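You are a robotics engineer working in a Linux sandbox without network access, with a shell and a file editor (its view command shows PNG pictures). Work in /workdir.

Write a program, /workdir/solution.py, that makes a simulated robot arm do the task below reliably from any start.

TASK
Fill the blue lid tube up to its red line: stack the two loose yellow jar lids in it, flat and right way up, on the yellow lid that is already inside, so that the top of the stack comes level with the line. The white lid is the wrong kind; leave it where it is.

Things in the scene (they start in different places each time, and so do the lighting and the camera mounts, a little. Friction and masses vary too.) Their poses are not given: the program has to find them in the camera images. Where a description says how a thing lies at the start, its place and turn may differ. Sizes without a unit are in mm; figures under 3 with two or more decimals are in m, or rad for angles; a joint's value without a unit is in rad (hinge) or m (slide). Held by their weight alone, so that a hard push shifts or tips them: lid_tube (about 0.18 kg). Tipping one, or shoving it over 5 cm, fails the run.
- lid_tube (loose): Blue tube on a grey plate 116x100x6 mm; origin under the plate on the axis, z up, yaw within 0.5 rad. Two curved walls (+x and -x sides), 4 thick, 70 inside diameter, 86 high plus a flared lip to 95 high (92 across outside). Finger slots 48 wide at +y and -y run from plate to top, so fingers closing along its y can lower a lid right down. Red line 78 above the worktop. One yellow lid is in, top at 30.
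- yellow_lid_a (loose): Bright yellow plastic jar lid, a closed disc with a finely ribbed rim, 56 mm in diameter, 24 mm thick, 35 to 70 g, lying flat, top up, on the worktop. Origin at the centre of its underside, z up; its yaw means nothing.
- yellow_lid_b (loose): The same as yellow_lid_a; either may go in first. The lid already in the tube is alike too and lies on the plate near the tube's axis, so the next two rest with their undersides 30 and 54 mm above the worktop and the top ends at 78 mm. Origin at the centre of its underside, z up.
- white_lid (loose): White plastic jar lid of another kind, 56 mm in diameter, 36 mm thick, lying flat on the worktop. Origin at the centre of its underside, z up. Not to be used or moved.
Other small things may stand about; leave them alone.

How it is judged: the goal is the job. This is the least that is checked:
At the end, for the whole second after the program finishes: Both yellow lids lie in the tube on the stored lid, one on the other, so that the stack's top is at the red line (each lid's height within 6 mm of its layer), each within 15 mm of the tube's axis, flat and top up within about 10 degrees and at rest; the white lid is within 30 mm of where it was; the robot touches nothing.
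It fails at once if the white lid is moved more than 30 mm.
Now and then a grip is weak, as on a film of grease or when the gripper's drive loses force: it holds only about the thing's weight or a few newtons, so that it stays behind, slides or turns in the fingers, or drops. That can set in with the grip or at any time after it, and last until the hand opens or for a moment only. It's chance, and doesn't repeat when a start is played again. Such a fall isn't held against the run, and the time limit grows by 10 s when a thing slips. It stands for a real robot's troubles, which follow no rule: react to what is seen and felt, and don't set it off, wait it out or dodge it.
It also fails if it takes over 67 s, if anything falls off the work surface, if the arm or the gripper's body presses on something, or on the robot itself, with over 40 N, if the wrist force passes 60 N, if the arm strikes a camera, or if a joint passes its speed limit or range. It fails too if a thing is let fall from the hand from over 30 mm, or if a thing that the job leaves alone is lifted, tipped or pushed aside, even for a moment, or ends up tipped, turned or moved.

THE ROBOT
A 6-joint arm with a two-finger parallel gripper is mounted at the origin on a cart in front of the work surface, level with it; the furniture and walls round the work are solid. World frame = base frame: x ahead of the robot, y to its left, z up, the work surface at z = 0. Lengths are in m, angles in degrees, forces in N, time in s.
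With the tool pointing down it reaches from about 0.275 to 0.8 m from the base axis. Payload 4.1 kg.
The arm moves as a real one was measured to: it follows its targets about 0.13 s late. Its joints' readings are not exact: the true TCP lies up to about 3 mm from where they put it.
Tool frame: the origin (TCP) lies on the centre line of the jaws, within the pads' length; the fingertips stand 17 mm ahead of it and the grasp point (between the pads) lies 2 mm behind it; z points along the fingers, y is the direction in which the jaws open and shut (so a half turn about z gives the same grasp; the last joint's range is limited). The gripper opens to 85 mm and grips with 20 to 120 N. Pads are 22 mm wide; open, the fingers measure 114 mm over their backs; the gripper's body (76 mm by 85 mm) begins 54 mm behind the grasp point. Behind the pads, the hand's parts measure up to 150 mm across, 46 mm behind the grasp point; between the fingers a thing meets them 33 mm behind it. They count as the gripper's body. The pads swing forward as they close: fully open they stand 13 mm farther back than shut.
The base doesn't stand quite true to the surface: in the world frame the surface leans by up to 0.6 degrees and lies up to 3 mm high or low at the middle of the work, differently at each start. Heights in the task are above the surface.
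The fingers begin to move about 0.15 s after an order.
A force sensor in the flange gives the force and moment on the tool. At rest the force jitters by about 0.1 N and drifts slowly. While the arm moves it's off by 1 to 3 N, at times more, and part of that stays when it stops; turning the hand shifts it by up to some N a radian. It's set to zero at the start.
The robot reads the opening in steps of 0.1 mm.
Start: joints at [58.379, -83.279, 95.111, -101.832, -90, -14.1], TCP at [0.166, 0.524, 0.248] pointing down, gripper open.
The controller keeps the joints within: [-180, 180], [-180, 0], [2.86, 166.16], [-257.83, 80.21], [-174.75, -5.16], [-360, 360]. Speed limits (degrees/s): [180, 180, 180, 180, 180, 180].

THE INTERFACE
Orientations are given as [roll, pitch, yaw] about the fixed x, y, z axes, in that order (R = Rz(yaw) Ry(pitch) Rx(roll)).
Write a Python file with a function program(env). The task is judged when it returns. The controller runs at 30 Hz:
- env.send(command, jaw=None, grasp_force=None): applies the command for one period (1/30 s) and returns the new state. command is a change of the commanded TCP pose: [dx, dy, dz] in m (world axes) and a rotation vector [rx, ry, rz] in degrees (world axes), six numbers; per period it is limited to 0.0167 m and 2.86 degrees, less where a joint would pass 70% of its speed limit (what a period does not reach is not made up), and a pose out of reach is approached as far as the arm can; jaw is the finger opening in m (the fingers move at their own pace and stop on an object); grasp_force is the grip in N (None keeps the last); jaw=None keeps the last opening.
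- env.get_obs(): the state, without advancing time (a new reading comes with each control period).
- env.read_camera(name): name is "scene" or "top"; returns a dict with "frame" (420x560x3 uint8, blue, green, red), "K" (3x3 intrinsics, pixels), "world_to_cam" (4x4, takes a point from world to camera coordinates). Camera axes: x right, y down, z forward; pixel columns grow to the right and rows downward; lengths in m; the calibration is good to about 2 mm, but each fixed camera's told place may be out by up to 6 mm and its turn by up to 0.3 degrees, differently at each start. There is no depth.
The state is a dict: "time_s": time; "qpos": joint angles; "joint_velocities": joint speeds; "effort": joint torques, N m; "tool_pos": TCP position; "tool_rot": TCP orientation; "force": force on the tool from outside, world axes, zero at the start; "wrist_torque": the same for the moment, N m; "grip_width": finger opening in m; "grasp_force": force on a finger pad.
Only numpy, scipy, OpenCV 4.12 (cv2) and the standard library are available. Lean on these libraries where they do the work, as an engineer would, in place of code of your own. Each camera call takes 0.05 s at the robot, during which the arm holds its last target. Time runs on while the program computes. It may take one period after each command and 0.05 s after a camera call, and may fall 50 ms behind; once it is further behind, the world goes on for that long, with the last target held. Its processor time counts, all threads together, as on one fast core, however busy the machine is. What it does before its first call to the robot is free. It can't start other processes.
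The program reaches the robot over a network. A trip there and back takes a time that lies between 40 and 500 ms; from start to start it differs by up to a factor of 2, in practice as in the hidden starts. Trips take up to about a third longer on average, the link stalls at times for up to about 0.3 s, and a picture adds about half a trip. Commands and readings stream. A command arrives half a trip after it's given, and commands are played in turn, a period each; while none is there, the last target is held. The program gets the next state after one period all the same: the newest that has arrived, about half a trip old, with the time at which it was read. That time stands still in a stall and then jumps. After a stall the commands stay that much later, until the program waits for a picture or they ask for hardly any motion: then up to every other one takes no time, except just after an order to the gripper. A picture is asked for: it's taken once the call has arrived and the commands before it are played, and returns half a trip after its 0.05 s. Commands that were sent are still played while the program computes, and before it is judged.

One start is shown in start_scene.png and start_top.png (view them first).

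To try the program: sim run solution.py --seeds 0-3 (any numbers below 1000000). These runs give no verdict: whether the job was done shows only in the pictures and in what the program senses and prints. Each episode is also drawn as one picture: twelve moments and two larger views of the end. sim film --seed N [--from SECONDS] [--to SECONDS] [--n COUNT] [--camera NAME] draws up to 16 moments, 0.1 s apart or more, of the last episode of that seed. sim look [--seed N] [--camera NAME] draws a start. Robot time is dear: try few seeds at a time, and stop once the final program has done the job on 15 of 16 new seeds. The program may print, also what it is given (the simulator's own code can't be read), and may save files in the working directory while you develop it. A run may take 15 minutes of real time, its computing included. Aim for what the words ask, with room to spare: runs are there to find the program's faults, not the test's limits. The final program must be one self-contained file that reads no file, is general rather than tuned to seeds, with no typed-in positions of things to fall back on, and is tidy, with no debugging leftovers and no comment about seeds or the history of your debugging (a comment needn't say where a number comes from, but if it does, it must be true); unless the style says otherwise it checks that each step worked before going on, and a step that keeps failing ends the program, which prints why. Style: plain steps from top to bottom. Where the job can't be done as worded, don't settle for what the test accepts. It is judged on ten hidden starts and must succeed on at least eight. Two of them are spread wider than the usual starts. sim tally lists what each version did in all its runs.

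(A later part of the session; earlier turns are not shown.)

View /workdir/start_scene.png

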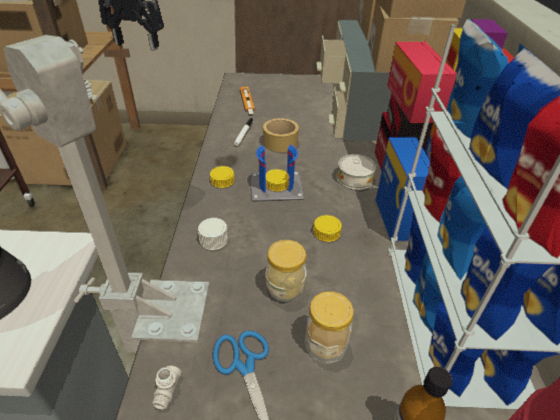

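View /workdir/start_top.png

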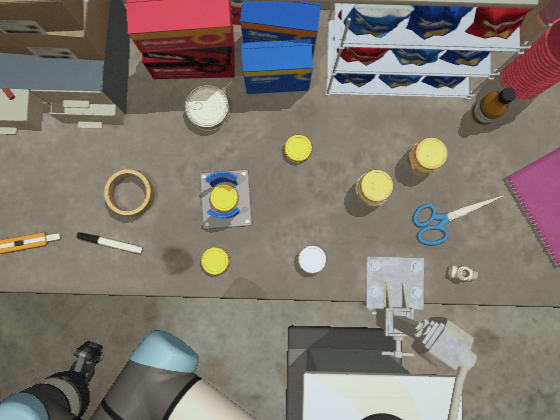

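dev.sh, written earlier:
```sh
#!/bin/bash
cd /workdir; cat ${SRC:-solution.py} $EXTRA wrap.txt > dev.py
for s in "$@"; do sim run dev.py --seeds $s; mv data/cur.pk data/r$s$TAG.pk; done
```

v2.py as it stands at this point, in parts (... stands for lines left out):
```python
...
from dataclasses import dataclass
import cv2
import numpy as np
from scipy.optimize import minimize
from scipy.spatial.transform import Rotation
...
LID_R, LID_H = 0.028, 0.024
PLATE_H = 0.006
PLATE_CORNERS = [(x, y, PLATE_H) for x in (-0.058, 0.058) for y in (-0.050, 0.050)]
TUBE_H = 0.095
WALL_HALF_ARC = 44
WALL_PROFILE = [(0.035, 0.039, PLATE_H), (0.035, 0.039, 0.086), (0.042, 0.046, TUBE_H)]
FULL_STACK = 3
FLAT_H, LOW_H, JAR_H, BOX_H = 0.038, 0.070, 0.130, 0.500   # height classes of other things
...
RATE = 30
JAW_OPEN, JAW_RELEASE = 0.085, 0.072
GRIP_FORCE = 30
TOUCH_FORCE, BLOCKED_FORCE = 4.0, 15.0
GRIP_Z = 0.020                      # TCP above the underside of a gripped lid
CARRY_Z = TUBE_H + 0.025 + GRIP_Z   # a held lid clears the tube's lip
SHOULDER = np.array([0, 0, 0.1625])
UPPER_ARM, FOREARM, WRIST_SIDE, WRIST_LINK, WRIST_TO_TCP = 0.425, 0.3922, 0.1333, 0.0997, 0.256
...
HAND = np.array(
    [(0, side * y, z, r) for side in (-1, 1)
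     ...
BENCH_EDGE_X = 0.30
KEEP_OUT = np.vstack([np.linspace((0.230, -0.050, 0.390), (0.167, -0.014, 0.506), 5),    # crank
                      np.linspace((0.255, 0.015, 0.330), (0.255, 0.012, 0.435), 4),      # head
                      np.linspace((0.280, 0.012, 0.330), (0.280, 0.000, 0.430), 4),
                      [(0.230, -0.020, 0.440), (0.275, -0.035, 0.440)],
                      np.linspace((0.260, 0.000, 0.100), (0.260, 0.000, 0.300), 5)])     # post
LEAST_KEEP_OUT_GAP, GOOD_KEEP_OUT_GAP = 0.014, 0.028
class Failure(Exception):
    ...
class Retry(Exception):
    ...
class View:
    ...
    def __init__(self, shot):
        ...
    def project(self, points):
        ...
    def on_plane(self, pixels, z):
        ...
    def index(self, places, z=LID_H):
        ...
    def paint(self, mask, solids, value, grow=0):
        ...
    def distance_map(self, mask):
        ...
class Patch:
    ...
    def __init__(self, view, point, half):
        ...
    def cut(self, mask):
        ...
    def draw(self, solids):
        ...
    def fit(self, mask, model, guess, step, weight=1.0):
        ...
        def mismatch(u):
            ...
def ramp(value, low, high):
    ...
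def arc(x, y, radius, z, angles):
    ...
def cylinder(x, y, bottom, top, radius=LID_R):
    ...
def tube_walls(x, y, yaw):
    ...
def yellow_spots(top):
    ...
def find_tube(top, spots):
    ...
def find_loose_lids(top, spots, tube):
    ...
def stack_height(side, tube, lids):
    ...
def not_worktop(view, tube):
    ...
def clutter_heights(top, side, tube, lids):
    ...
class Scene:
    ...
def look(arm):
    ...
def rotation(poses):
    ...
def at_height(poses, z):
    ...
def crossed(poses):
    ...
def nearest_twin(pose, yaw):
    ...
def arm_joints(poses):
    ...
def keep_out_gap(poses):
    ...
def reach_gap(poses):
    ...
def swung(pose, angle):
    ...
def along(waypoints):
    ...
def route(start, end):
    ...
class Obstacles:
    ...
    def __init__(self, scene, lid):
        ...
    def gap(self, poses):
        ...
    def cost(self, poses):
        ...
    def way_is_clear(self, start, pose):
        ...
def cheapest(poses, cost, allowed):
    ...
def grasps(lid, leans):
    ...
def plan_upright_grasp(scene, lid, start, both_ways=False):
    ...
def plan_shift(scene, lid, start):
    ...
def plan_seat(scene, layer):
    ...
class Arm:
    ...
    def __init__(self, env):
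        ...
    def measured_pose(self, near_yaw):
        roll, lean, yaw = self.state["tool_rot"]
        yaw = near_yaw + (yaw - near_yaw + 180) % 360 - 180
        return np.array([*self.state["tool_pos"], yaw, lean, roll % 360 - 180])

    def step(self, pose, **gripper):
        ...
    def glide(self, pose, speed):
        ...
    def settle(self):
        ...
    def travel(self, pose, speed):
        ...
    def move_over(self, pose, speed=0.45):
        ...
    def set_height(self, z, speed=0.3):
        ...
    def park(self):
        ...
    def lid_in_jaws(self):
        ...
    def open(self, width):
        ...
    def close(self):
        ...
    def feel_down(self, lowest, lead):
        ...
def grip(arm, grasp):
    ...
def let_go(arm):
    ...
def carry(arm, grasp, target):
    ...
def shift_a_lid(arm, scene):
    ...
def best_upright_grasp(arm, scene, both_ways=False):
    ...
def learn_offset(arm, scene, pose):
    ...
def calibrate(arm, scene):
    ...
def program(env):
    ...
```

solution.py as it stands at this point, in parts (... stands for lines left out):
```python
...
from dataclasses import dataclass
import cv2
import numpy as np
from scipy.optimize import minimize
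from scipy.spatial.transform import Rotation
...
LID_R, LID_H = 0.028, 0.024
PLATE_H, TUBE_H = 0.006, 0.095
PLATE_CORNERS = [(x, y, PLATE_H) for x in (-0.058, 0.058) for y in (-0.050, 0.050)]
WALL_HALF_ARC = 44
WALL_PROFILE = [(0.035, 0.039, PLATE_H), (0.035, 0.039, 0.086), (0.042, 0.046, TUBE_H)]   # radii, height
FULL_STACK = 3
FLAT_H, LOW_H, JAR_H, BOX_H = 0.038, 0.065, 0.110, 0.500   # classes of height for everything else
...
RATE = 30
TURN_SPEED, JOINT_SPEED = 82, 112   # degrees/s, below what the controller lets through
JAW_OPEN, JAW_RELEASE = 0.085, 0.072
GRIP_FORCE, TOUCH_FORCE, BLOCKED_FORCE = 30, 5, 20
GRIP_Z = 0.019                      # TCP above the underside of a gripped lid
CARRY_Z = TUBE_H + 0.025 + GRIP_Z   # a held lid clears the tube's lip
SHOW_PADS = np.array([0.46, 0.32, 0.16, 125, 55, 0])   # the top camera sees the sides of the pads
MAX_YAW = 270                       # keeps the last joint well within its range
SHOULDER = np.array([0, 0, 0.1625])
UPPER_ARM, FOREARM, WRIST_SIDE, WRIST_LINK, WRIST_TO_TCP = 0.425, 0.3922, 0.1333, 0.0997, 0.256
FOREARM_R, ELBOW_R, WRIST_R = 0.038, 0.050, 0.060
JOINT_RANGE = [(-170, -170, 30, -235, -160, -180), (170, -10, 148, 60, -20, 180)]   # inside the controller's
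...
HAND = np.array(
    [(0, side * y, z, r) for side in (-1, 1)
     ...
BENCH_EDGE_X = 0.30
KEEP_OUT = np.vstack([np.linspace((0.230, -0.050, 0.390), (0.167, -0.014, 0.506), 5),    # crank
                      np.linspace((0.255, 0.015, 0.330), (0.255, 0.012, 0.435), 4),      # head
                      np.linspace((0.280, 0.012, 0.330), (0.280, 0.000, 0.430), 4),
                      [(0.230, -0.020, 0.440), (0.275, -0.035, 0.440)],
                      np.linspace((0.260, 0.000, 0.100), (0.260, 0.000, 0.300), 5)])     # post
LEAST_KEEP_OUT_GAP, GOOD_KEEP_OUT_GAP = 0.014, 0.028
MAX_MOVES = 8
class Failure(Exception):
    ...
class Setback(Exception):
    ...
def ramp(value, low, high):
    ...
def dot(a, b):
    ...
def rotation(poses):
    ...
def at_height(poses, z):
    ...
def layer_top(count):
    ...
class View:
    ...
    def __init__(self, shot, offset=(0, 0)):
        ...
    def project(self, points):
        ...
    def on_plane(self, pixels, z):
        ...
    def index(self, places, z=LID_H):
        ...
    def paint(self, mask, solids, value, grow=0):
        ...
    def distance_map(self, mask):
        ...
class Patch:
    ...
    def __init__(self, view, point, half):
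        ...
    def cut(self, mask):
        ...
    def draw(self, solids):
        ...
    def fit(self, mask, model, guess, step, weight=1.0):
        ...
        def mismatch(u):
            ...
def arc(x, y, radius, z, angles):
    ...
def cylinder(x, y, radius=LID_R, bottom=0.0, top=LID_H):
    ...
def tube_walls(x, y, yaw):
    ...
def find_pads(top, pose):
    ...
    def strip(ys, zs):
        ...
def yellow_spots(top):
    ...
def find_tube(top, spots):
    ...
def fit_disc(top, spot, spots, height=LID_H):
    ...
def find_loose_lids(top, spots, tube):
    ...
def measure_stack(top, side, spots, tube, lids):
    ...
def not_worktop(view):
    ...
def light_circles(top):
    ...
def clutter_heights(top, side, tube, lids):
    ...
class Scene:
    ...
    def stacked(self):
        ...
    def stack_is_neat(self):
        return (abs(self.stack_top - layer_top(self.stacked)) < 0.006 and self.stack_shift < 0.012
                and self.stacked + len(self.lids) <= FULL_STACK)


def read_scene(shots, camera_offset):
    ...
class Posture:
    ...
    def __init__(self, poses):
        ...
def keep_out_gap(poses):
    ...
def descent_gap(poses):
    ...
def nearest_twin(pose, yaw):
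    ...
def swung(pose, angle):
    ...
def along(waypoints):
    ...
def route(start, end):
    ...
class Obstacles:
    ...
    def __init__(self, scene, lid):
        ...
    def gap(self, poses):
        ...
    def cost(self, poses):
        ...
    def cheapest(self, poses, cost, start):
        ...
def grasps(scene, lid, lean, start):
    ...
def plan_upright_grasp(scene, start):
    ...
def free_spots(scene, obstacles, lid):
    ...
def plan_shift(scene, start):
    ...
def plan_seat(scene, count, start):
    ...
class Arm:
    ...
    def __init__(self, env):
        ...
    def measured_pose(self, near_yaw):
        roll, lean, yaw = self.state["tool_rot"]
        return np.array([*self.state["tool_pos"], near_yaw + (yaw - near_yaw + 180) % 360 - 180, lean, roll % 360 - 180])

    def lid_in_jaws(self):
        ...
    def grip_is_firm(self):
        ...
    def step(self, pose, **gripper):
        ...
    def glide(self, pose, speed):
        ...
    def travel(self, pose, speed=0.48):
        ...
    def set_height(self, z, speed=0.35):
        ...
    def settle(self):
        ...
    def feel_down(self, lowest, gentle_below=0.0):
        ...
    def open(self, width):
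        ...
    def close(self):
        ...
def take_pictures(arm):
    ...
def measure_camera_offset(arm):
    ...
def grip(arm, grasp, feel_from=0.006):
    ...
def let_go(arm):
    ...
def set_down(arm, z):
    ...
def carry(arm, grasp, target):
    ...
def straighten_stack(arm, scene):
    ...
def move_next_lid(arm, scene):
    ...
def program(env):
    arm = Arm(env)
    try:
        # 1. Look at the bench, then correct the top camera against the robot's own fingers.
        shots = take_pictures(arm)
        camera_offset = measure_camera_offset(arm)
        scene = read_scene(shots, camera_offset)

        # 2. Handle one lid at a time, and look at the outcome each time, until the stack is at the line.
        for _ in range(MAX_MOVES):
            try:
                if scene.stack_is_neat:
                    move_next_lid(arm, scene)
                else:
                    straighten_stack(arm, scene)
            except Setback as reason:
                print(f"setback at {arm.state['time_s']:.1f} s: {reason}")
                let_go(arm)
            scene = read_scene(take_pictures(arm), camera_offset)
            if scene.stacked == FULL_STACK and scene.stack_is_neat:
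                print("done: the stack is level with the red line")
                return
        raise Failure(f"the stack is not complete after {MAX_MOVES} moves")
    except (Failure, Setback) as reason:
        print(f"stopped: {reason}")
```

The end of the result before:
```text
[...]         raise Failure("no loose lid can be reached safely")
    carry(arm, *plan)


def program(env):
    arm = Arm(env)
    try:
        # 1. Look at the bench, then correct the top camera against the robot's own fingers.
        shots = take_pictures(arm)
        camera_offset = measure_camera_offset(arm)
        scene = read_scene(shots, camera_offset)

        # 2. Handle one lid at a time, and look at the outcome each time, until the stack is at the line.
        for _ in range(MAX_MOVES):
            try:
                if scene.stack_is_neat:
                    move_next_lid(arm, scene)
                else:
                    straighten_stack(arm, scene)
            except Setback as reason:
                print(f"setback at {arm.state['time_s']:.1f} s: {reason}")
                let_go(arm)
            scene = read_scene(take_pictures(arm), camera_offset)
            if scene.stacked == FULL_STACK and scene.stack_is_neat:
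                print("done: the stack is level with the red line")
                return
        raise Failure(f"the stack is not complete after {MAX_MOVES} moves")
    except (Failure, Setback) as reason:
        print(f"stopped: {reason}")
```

```bash
cd /workdir; cat > t17.py <<'E'
import pickle,glob
from solution import *
np.set_printoptions(precision=4,suppress=True)
R=[]
shots=[{k:np.load(f)['top_'+k] for k in ('frame','K','world_to_cam')} for f in glob.glob('data/s*.npz')]
for f in glob.glob('data/r*.pk'):
    c=pickle.load(open(f,'rb'))['cam'];shots+=[a[2] for a,b in zip(c,c[1:]) if a[0]=='top' and b[0]=='scene' and b[1]-a[1]<.8]
for s in shots:
    top=View(s);sp=yellow_spots(top);tube=find_tube(top,sp)
    R+=[fit_disc(top,x,sp)[1:] for x in sp if np.linalg.norm(x-tube[:2])>.035]
R=np.array(R);l=(np.abs(R[:,0]-.028)<.002)&(R[:,1]<.06)
print(len(shots),'lids',l.sum(),R[l].min(0),R[l].max(0));o=R[~l];print('others',len(o),o[np.argsort(np.abs(o[:,0]-.028))][:8],o[np.argsort(o[:,1])][:4])
E
python3 t17.py
```

```text
91 lids 123 [0.0272 0.0044] [0.028  0.0105]
others 182 [[0.0273 0.2546]
 [0.0271 0.2584]
 [0.0264 0.2786]
 [0.0306 0.1888]
 [0.0307 0.1881]
 [0.0309 0.1241]
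 [0.0309 0.1248]
 [0.0309 0.1244]] [[0.0327 0.0506]
 [0.0319 0.0512]
 [0.032  0.0524]
 [0.0319 0.0531]]
```

```bash
cd /workdir; python3 - <<'E'
s=open('solution.py').read()
def rep(a,b):
    global s
    assert s.count(a)==1,(a,s.count(a)); s=s.replace(a,b)
rep("        return np.array([*self.state[\"tool_pos\"], near_yaw + (yaw - near_yaw + 180) % 360 - 180, lean, roll % 360 - 180])","        yaw = near_yaw + (yaw - near_yaw + 180) % 360 - 180\n        return np.array([*self.state[\"tool_pos\"], yaw, lean, roll % 360 - 180])")
rep("layer_top(self.stacked)) < 0.006","layer_top(self.stacked)) < 0.007")
rep("            scene = read_scene(take_pictures(arm), camera_offset)\n","            scene = read_scene(take_pictures(arm), camera_offset)\n\n            # 3. Finish, with the arm parked, when the pictures show a neat, full stack.\n")
rep("# 2. Handle one lid at a time, and look at the outcome each time, until the stack is at the line.","# 2. Handle one lid at a time, and look at the outcome each time.")
open('solution.py','w').write(s)
E
sim run solution.py --seeds 100-107
```

```text
seed 100: ran (36.97 s, 0.54 s of it while the program computed)
  peaks (forces smoothed over 0.04 s; joint_speed as a share of its limit): {'wrist_N': 12.76, 'joint_speed': 0.53}
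  printed:
    the top camera is out by [ 0.3 10.6] mm (match 0.97)
    stack top at 29 mm, 1.7 mm off the tube's axis at [0.456 0.397]; loose lids at [[0.572, 0.321], [0.433, 0.247]]
    touched down -6.2 mm from the expected height at 11.5 s
    stack top at 55 mm, 1.7 mm off the tube's axis at [0.456 0.397]; loose lids at [[0.433, 0.247]]
    touched down +0.2 mm from the expected height at 22.2 s
    stack top at 55 mm, 1.5 mm off the tube's axis at [0.456 0.396]; loose lids at [[0.522, 0.292]]
    touched down +0.8 mm from the expected height at 33.2 s
    stack top at 81 mm, 2.7 mm off the tube's axis at [0.456 0.397]; loose lids at []
    done: the stack is level with the red line
seed 101: ran (50.16 s, 0.8 s of it while the program computed)
  peaks (forces smoothed over 0.04 s; joint_speed as a share of its limit): {'wrist_N': 12.26, 'joint_speed': 0.59}
  printed:
    the top camera is out by [-1.9  1.8] mm (match 0.97)
    stack top at 28 mm, 1.6 mm off the tube's axis at [0.555 0.272]; loose lids at [[0.599, 0.105], [0.38, 0.209]]
    touched down +1.2 mm from the expected height at 11.5 s
    stack top at 28 mm, 1.5 mm off the tube's axis at [0.555 0.272]; loose lids at [[0.477, 0.358], [0.599, 0.105]]
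    touched down +1.7 mm from the expected height at 22.4 s
    stack top at 52 mm, 1.0 mm off the tube's axis at [0.555 0.272]; loose lids at [[0.599, 0.105]]
    touched down -1.7 mm from the expected height at 35.3 s
    stack top at 52 mm, 1.0 mm off the tube's axis at [0.555 0.272]; loose lids at [[0.477, 0.358]]
    touched down +1.6 mm from the expected height at 46.1 s
    stack top at 76 mm, 2.0 mm off the tube's axis at [0.555 0.272]; loose lids at []
    done: the stack is level with the red line
seed 102: ran (64.82 s, 1.31 s of it while the program computed)
  peaks (forces smoothed over 0.04 s; joint_speed as a share of its limit): {'wrist_N': 15.09, 'joint_speed': 0.6}
  printed:
    the top camera is out by [-7.5 -2.4] mm (match 0.97)
    stack top at 29 mm, 1.0 mm off the tube's axis at [0.4   0.299]; loose lids at [[0.66, 0.237], [0.415, 0.176]]
    setback at 6.8 s: the lid slipped out of the fingers
    stack top at 30 mm, 0.9 mm off the tube's axis at [0.401 0.3  ]; loose lids at [[0.66, 0.237], [0.415, 0.176]]
    touched down +0.7 mm from the expected height at 19.6 s
    stack top at 29 mm, 0.8 mm off the tube's axis at [0.401 0.299]; loose lids at [[0.54, 0.303], [0.415, 0.176]]
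    setback at 26.4 s: the lid slipped out of the fingers
    stack top at 30 mm, 0.8 mm off the tube's axis at [0.401 0.3  ]; loose lids at [[0.54, 0.303], [0.415, 0.176]]
    touched down +0.2 mm from the expected height at 38.0 s
    stack top at 54 mm, 0.7 mm off the tube's axis at [0.401 0.299]; loose lids at [[0.415, 0.176]]
    touched down +2.0 mm from the expected height at 49.7 s
    stack top at 54 mm, 0.8 mm off the tube's axis at [0.401 0.3  ]; loose lids at [[0.468, 0.386]]
    touched down -0.3 mm from the expected height at 60.9 s
    stack top at 79 mm, 1.0 mm off the tube's axis at [0.401 0.299]; loose lids at []
    done: the stack is level with the red line
seed 103: ran (26.17 s, 0.25 s of it while the program computed)
  peaks (forces smoothed over 0.04 s; joint_speed as a share of its limit): {'wrist_N': 12.28, 'joint_speed': 0.4}
  printed:
    the top camera is out by [-1.8 -8.8] mm (match 0.96)
    stack top at 28 mm, 2.0 mm off the tube's axis at [0.431 0.247]; loose lids at [[0.39, 0.353], [0.603, 0.301]]
    touched down +0.3 mm from the expected height at 11.2 s
    stack top at 52 mm, 0.1 mm off the tube's axis at [0.431 0.247]; loose lids at [[0.603, 0.301]]
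    touched down +2.8 mm from the expected height at 22.2 s
    stack top at 76 mm, 0.2 mm off the tube's axis at [0.43  0.247]; loose lids at []
    done: the stack is level with the red line
seed 104: ran (39.24 s, 0.52 s of it while the program computed)
  peaks (forces smoothed over 0.04 s; joint_speed as a share of its limit): {'wrist_N': 12.72, 'joint_speed': 0.51}
  printed:
    the top camera is out by [4.7 0.7] mm (match 0.94)
    stack top at 28 mm, 1.5 mm off the tube's axis at [0.516 0.336]; loose lids at [[0.525, 0.174], [0.421, 0.438]]
    touched down -0.3 mm from the expected height at 12.0 s
    stack top at 52 mm, 1.4 mm off the tube's axis at [0.516 0.336]; loose lids at [[0.525, 0.174]]
    touched down +1.5 mm from the expected height at 24.1 s
    stack top at 52 mm, 1.5 mm off the tube's axis at [0.516 0.336]; loose lids at [[0.404, 0.278]]
    touched down +0.5 mm from the expected height at 35.2 s
    stack top at 78 mm, 2.9 mm off the tube's axis at [0.516 0.336]; loose lids at []
    done: the stack is level with the red line
seed 105: ran (50.74 s, 0.78 s of it while the program computed)
  peaks (forces smoothed over 0.04 s; joint_speed as a share of its limit): {'wrist_N': 14.94, 'joint_speed': 0.59}
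  printed:
    the top camera is out by [-6.9 -7.2] mm (match 0.95)
    stack top at 29 mm, 1.2 mm off the tube's axis at [0.448 0.347]; loose lids at [[0.442, 0.084], [0.401, 0.223]]
    touched down -0.0 mm from the expected height at 11.7 s
    stack top at 29 mm, 1.2 mm off the tube's axis at [0.449 0.347]; loose lids at [[0.442, 0.084], [0.563, 0.289]]
    touched down +0.9 mm from the expected height at 23.5 s
    stack top at 54 mm, 0.7 mm off the tube's axis at [0.448 0.346]; loose lids at [[0.442, 0.084]]
    touched down +0.8 mm from the expected height at 35.3 s
    stack top at 54 mm, 0.6 mm off the tube's axis at [0.449 0.346]; loose lids at [[0.363, 0.255]]
    touched down +0.2 mm from the expected height at 46.8 s
    stack top at 79 mm, 2.0 mm off the tube's axis at [0.449 0.347]; loose lids at []
    done: the stack is level with the red line
seed 106: ran (45.83 s, 0.68 s of it while the program computed)
  peaks (forces smoothed over 0.04 s; joint_speed as a share of its limit): {'wrist_N': 16.68, 'joint_speed': 0.6}
  printed:
    the top camera is out by [0.3 6.2] mm (match 0.95)
    stack top at 29 mm, 2.6 mm off the tube's axis at [0.62  0.239]; loose lids at [[0.411, 0.352], [0.407, 0.193]]
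    setback at 7.2 s: the lid slipped out of the fingers
    stack top at 29 mm, 2.5 mm off the tube's axis at [0.62  0.239]; loose lids at [[0.414, 0.346], [0.407, 0.193]]
    touched down +1.0 mm from the expected height at 18.6 s
    stack top at 54 mm, 2.2 mm off the tube's axis at [0.62  0.239]; loose lids at [[0.407, 0.193]]
    touched down +1.3 mm from the expected height at 30.6 s
    stack top at 54 mm, 2.2 mm off the tube's axis at [0.62  0.239]; loose lids at [[0.423, 0.277]]
    touched down +8.4 mm from the expected height at 41.5 s
    stack top at 79 mm, 2.8 mm off the tube's axis at [0.62  0.239]; loose lids at []
    done: the stack is level with the red line
seed 107: ran (49.85 s, 0.76 s of it while the program computed)
  peaks (forces smoothed over 0.04 s; joint_speed as a share of its limit): {'wrist_N': 10.85, 'joint_speed': 0.57}
  printed:
    the top camera is out by [-1.7  5.5] mm (match 0.97)
    stack top at 27 mm, 2.2 mm off the tube's axis at [0.505 0.311]; loose lids at [[0.635, 0.128], [0.408, 0.122]]
    touched down +0.2 mm from the expected height at 11.7 s
    stack top at 27 mm, 2.1 mm off the tube's axis at [0.505 0.311]; loose lids at [[0.441, 0.397], [0.408, 0.122]]
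    touched down +0.6 mm from the expected height at 22.8 s
    stack top at 53 mm, 1.8 mm off the tube's axis at [0.505 0.311]; loose lids at [[0.408, 0.122]]
    touched down -0.2 mm from the expected height at 34.9 s
    stack top at 52 mm, 1.9 mm off the tube's axis at [0.505 0.311]; loose lids at [[0.442, 0.397]]
    touched down +0.5 mm from the expected height at 45.9 s
    stack top at 77 mm, 2.6 mm off the tube's axis at [0.505 0.311]; loose lids at []
    done: the stack is level with the red line
seed 100 drawn, picture: /workdir/pics/film_54_100.png
seed 101 drawn, picture: /workdir/pics/film_54_101.png
seed 102 drawn, picture: /workdir/pics/film_54_102.png
seed 103 drawn, picture: /workdir/pics/film_54_103.png
seed 104 drawn, picture: /workdir/pics/film_54_104.png
seed 105 drawn, picture: /workdir/pics/film_54_105.png
seed 106 drawn, picture: /workdir/pics/film_54_106.png
seed 107 drawn, picture: /workdir/pics/film_54_107.png
8 run
```

```bash
cd /workdir; sim run solution.py --seeds 108-115 | grep -v -e 'stack top at [25]' -e 'camera is out' -e printed; python3 - <<'E'
import cv2,glob,numpy as np
T=[]
for s in range(100,116):
    im=cv2.imread(sorted(glob.glob(f'pics/film_*_{s}.png'))[-1]);a=im[675+100:675+330,600+170:600+430]
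    b=im[675+90:675+320,130:450];t=np.hstack([b,a]);cv2.putText(t,str(s),(3,18),0,.6,(0,255,255),2);T.append(t)
for k in (0,1): cv2.imwrite(f'pics/end{k}.png',cv2.resize(np.vstack([np.hstack(T[8*k+i:8*k+i+2]) for i in range(0,8,2)]),None,fx=1.5,fy=1.5,interpolation=cv2.INTER_CUBIC))
E
```

View /workdir/pics/end0.png

View /workdir/pics/end1.png

```text
seed 108: ran (54.33 s, 1.09 s of it while the program computed)
  peaks (forces smoothed over 0.04 s; joint_speed as a share of its limit): {'wrist_N': 17.75, 'joint_speed': 0.59}
    setback at 6.3 s: the lid slipped out of the fingers
    touched down +0.2 mm from the expected height at 17.7 s
    touched down +0.2 mm from the expected height at 28.4 s
    touched down -1.0 mm from the expected height at 40.5 s
    touched down +2.3 mm from the expected height at 50.5 s
    stack top at 80 mm, 2.8 mm off the tube's axis at [0.495 0.345]; loose lids at []
    done: the stack is level with the red line
seed 109: ran (37.12 s, 0.53 s of it while the program computed)
  peaks (forces smoothed over 0.04 s; joint_speed as a share of its limit): {'wrist_N': 15.45, 'joint_speed': 0.61}
    touched down -0.4 mm from the expected height at 10.5 s
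    touched down -0.1 mm from the expected height at 22.1 s
    touched down +0.0 mm from the expected height at 33.2 s
    stack top at 80 mm, 3.2 mm off the tube's axis at [0.512 0.381]; loose lids at []
    done: the stack is level with the red line
seed 110: ran (40.78 s, 0.52 s of it while the program computed)
  peaks (forces smoothed over 0.04 s; joint_speed as a share of its limit): {'wrist_N': 10.68, 'joint_speed': 0.48}
    stack top at 31 mm, 1.9 mm off the tube's axis at [0.494 0.395]; loose lids at [[0.558, 0.276], [0.435, 0.151]]
    touched down -4.8 mm from the expected height at 12.8 s
    touched down +2.4 mm from the expected height at 24.8 s
    touched down +0.0 mm from the expected height at 36.8 s
    stack top at 80 mm, 2.5 mm off the tube's axis at [0.494 0.395]; loose lids at []
    done: the stack is level with the red line
seed 111: ran (47.25 s, 0.81 s of it while the program computed)
  peaks (forces smoothed over 0.04 s; joint_speed as a share of its limit): {'wrist_N': 13.47, 'joint_speed': 0.61}
    touched down +0.3 mm from the expected height at 10.6 s
    touched down +0.7 mm from the expected height at 21.1 s
    touched down -0.3 mm from the expected height at 33.0 s
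    touched down +0.5 mm from the expected height at 43.4 s
    stack top at 78 mm, 2.5 mm off the tube's axis at [0.522 0.264]; loose lids at []
    done: the stack is level with the red line
seed 112: ran (33.37 s, 0.57 s of it while the program computed)
  peaks (forces smoothed over 0.04 s; joint_speed as a share of its limit): {'wrist_N': 13.01, 'joint_speed': 0.44}
    setback at 6.4 s: the lid slipped out of the fingers
    touched down +1.1 mm from the expected height at 17.9 s
    touched down -0.5 mm from the expected height at 29.2 s
    stack top at 79 mm, 3.8 mm off the tube's axis at [0.46  0.397]; loose lids at []
    done: the stack is level with the red line
seed 113: ran (38.23 s, 0.47 s of it while the program computed)
  peaks (forces smoothed over 0.04 s; joint_speed as a share of its limit): {'wrist_N': 17.37, 'joint_speed': 0.47}
    touched down +0.7 mm from the expected height at 11.3 s
    touched down +0.9 mm from the expected height at 22.7 s
    touched down +0.8 mm from the expected height at 34.1 s
    stack top at 80 mm, 2.0 mm off the tube's axis at [0.526 0.375]; loose lids at []
    done: the stack is level with the red line
seed 114: ran (38.36 s, 0.53 s of it while the program computed)
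  peaks (forces smoothed over 0.04 s; joint_speed as a share of its limit): {'wrist_N': 13.38, 'joint_speed': 0.48}
    touched down +1.8 mm from the expected height at 11.2 s
    touched down +0.6 mm from the expected height at 23.0 s
    touched down +0.9 mm from the expected height at 34.2 s
    stack top at 78 mm, 1.9 mm off the tube's axis at [0.527 0.27 ]; loose lids at []
    done: the stack is level with the red line
seed 115: ran (47.57 s, 0.81 s of it while the program computed)
  peaks (forces smoothed over 0.04 s; joint_speed as a share of its limit): {'wrist_N': 11.5, 'joint_speed': 0.62}
    touched down +0.3 mm from the expected height at 11.2 s
    touched down +0.8 mm from the expected height at 21.8 s
    touched down +0.4 mm from the expected height at 33.2 s
    touched down +0.1 mm from the expected height at 43.8 s
    stack top at 77 mm, 3.0 mm off the tube's axis at [0.445 0.335]; loose lids at []
    done: the stack is level with the red line
seed 108 drawn, picture: /workdir/pics/film_62_108.png
seed 109 drawn, picture: /workdir/pics/film_62_109.png
seed 110 drawn, picture: /workdir/pics/film_62_110.png
seed 111 drawn, picture: /workdir/pics/film_62_111.png
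seed 112 drawn, picture: /workdir/pics/film_62_112.png
seed 113 drawn, picture: /workdir/pics/film_62_113.png
seed 114 drawn, picture: /workdir/pics/film_62_114.png
seed 115 drawn, picture: /workdir/pics/film_62_115.png
8 run
```

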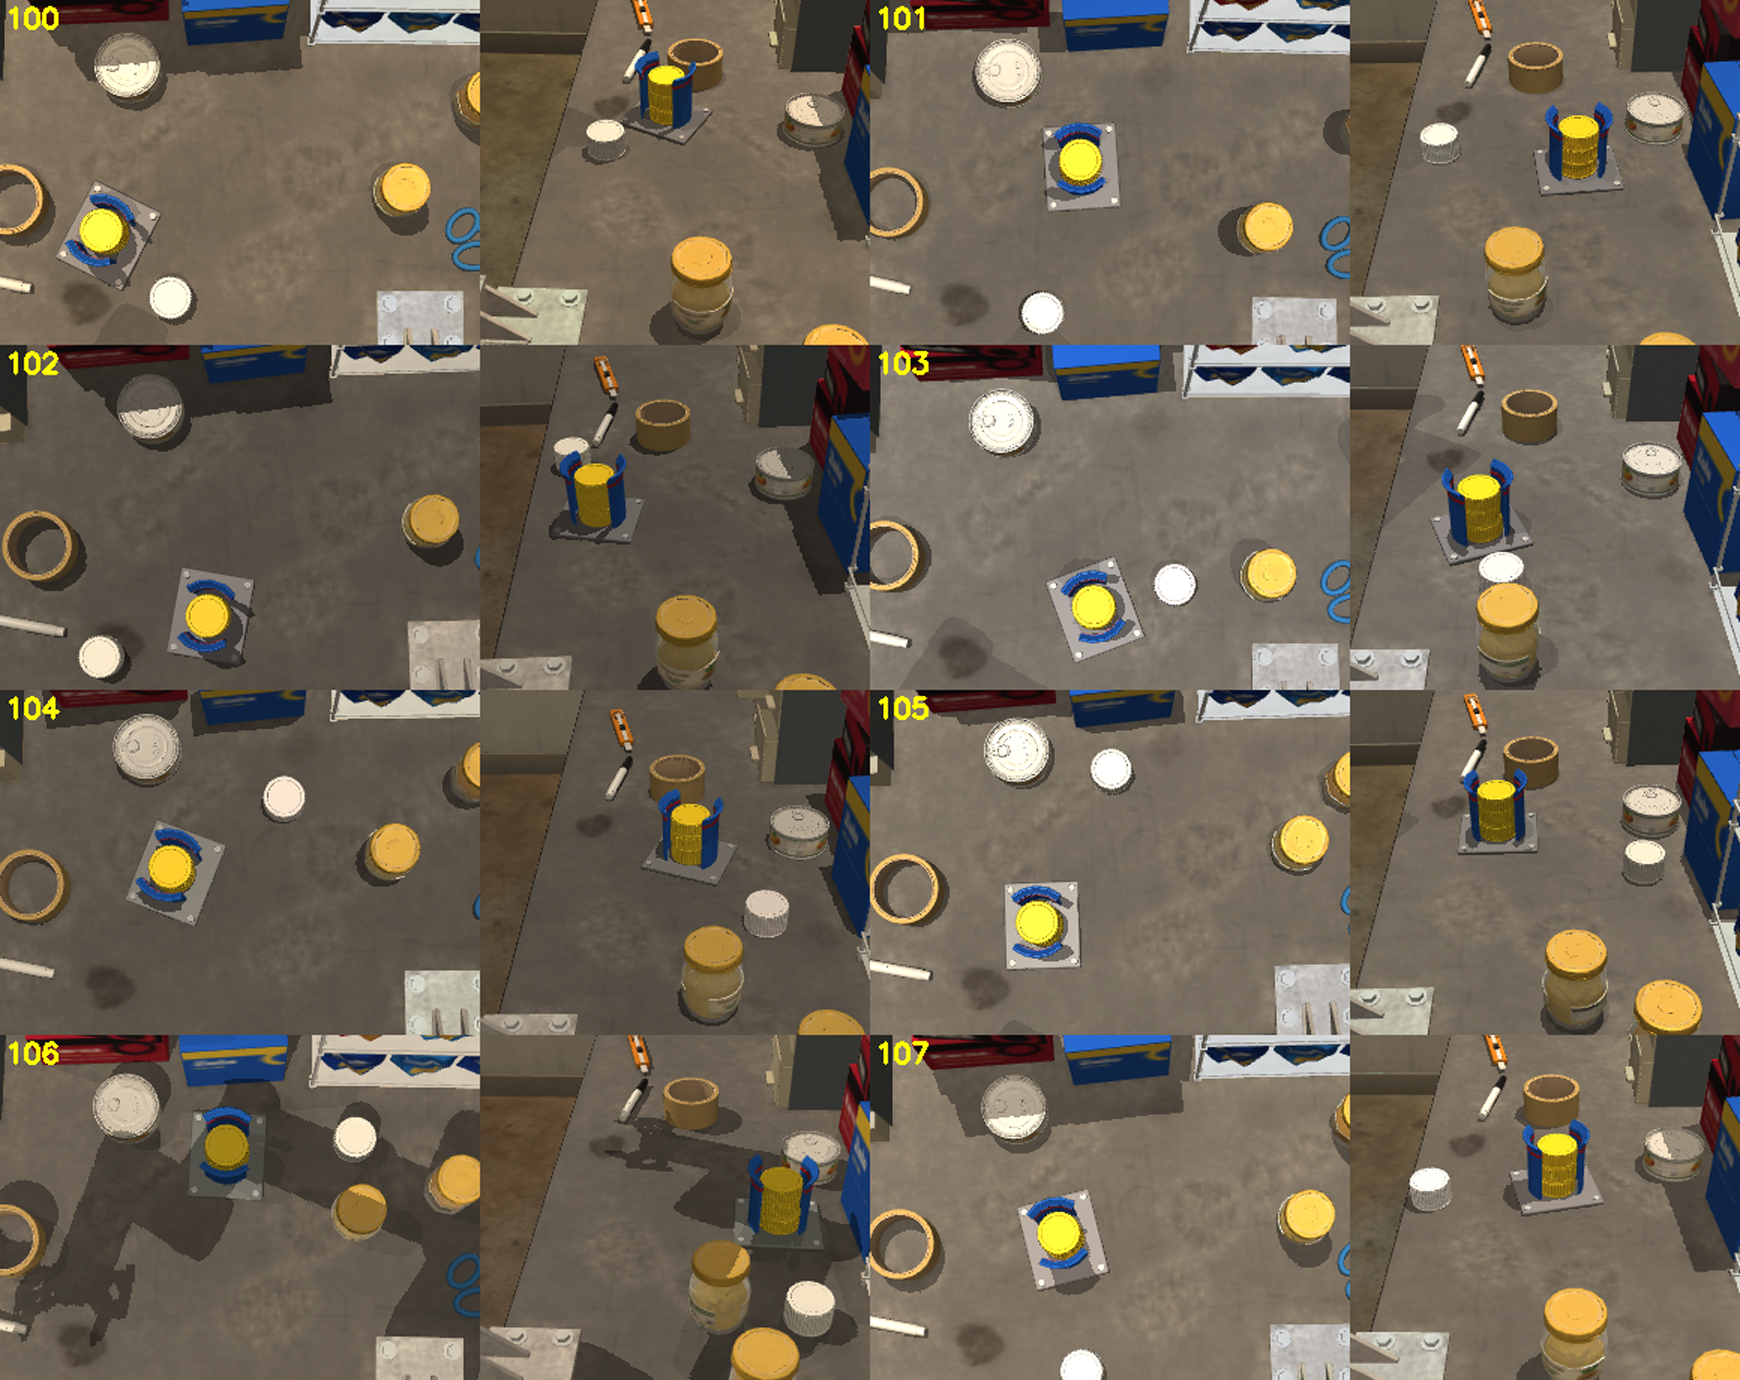

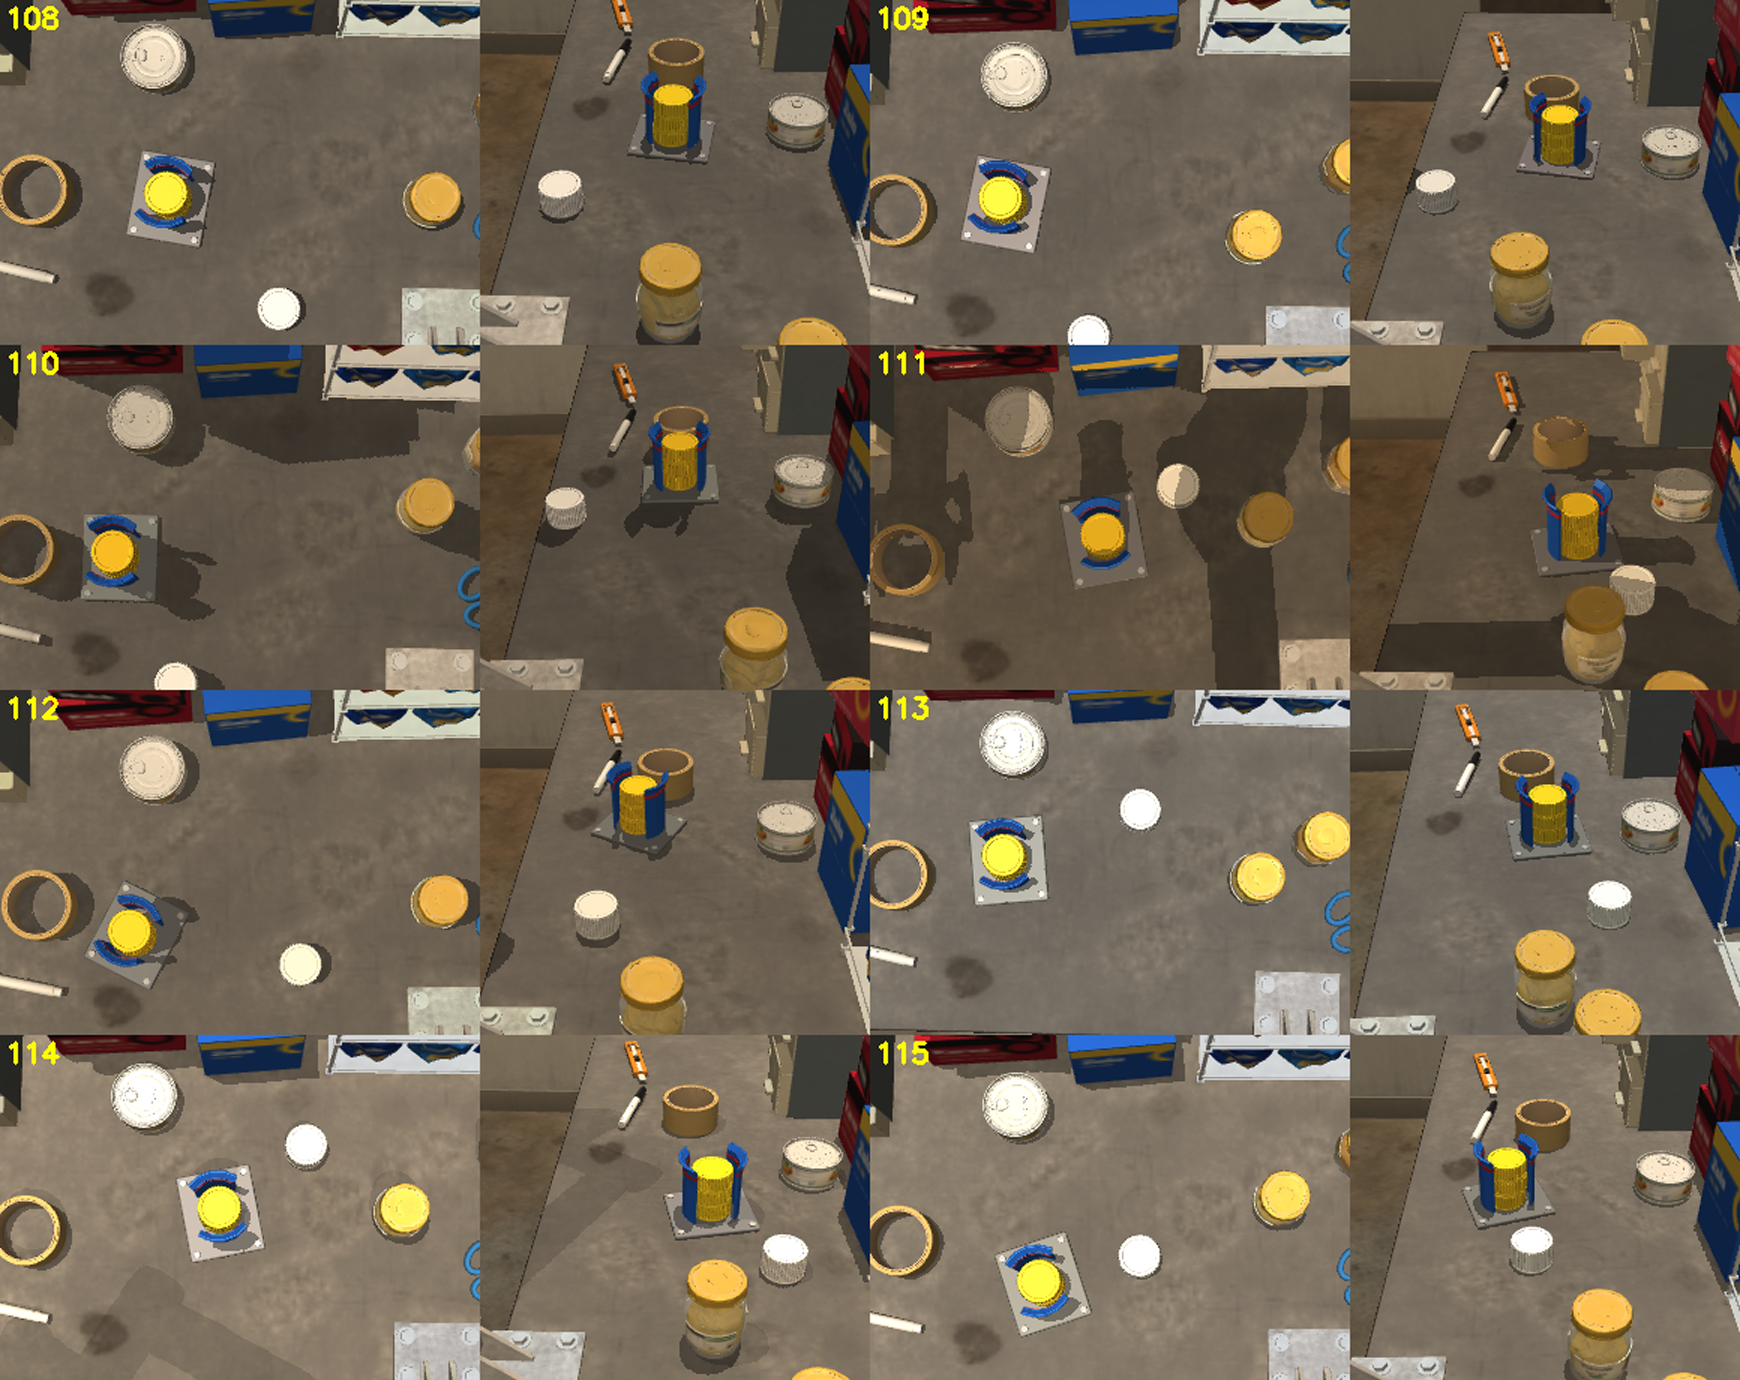

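```bash
cd /workdir; sim tally | tail -30; python3 - <<'E'
import cv2,glob,numpy as np
T=[]
for s in range(100,116):
    im=cv2.imread(sorted(glob.glob(f'pics/film_*_{s}.png'))[-1]);a=im[0:225,0:300];b=im[450:675,900:1200]
    d=cv2.absdiff(a,b).max(2);t=b.copy();t[d>25]=(255,0,255);T.append(cv2.resize(t[35:190,85:235],None,fx=2.4,fy=2.4,interpolation=cv2.INTER_NEAREST))
cv2.imwrite('pics/m.png',np.vstack([np.hstack(T[i:i+4]) for i in range(0,16,4)]))
E
grep -n -i -e seed -e 'open(' -e pickle solution.py; mkdir -p dev; mv t*.py mc*.py v?.py vis.py z.py mont.py probe.py cams.py ev.py dev.py dev.sh *.txt dev/; ls
```

View /workdir/pics/m.png

```text
version 1, probe.py: 2 runs, on seeds 0-1; peak wrist force 0 N, highest fall 0 mm, largest shift of a thing to be left alone 0 mm
version 2, probe.py: 14 runs, on seeds 0-13; peak wrist force 0 N, highest fall 0 mm, largest shift of a thing to be left alone 0 mm
version 3, dev.py: 1 runs, on seeds 0; peak wrist force 37 N, highest fall 0 mm, largest shift of a thing to be left alone 0 mm
version 4, dev.py: 6 runs, on seeds 1-5,11; peak wrist force 6 N, highest fall 0 mm, largest shift of a thing to be left alone 0 mm
version 5, dev.py: 2 runs, on seeds 2-3; peak wrist force 61 N, highest fall 4 mm, largest shift of a thing to be left alone 0 mm
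version 6, dev.py: 1 runs, on seeds 3; peak wrist force 12 N, highest fall 7 mm, largest shift of a thing to be left alone 4 mm
version 7, dev.py: 4 runs, on seeds 0,2-3,11; peak wrist force 1 N, highest fall 0 mm, largest shift of a thing to be left alone 0 mm
version 8, dev.py: 3 runs, on seeds 3,10,13; peak wrist force 36 N, highest fall 0 mm, largest shift of a thing to be left alone 0 mm
version 9, dev.py: 6 runs, on seeds 20-25; peak wrist force 18 N, highest fall 4 mm, largest shift of a thing to be left alone 0 mm
version 10, dev.py: 1 runs, on seeds 22; peak wrist force 12 N, highest fall 3 mm, largest shift of a thing to be left alone 0 mm
version 11, dev.py: 6 runs, on seeds 22,25-29; peak wrist force 15 N, highest fall 0 mm, largest shift of a thing to be left alone 0 mm
version 12, solution.py as it stands: 16 runs, on seeds 100-115; peak wrist force 18 N, highest fall 12 mm, largest shift of a thing to be left alone 0 mm
585:    def open(self, width):
644:        arm.open(JAW_RELEASE)
649:    arm.open(max(JAW_RELEASE, arm.state["grip_width"]))
data
dev
pics
solution.py
start_scene.png
start_top.png
```

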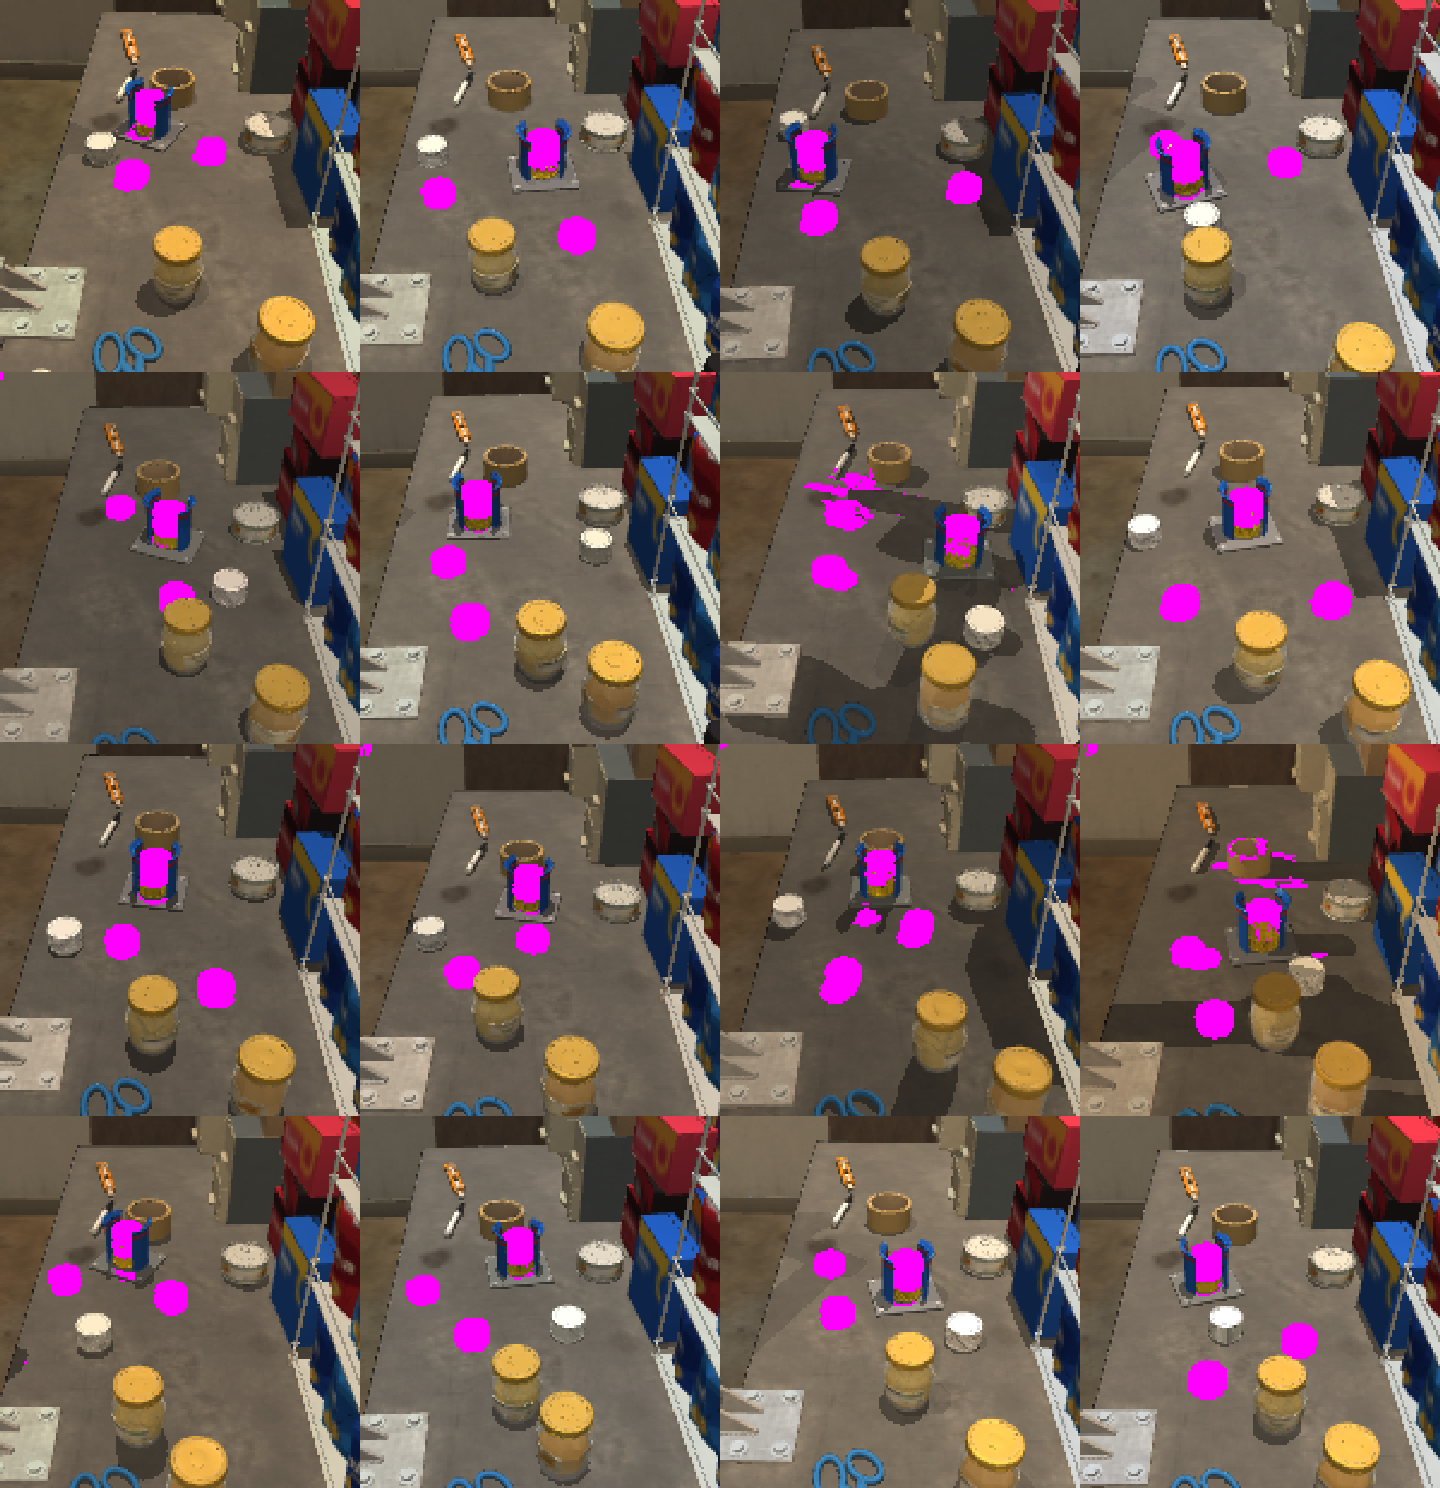

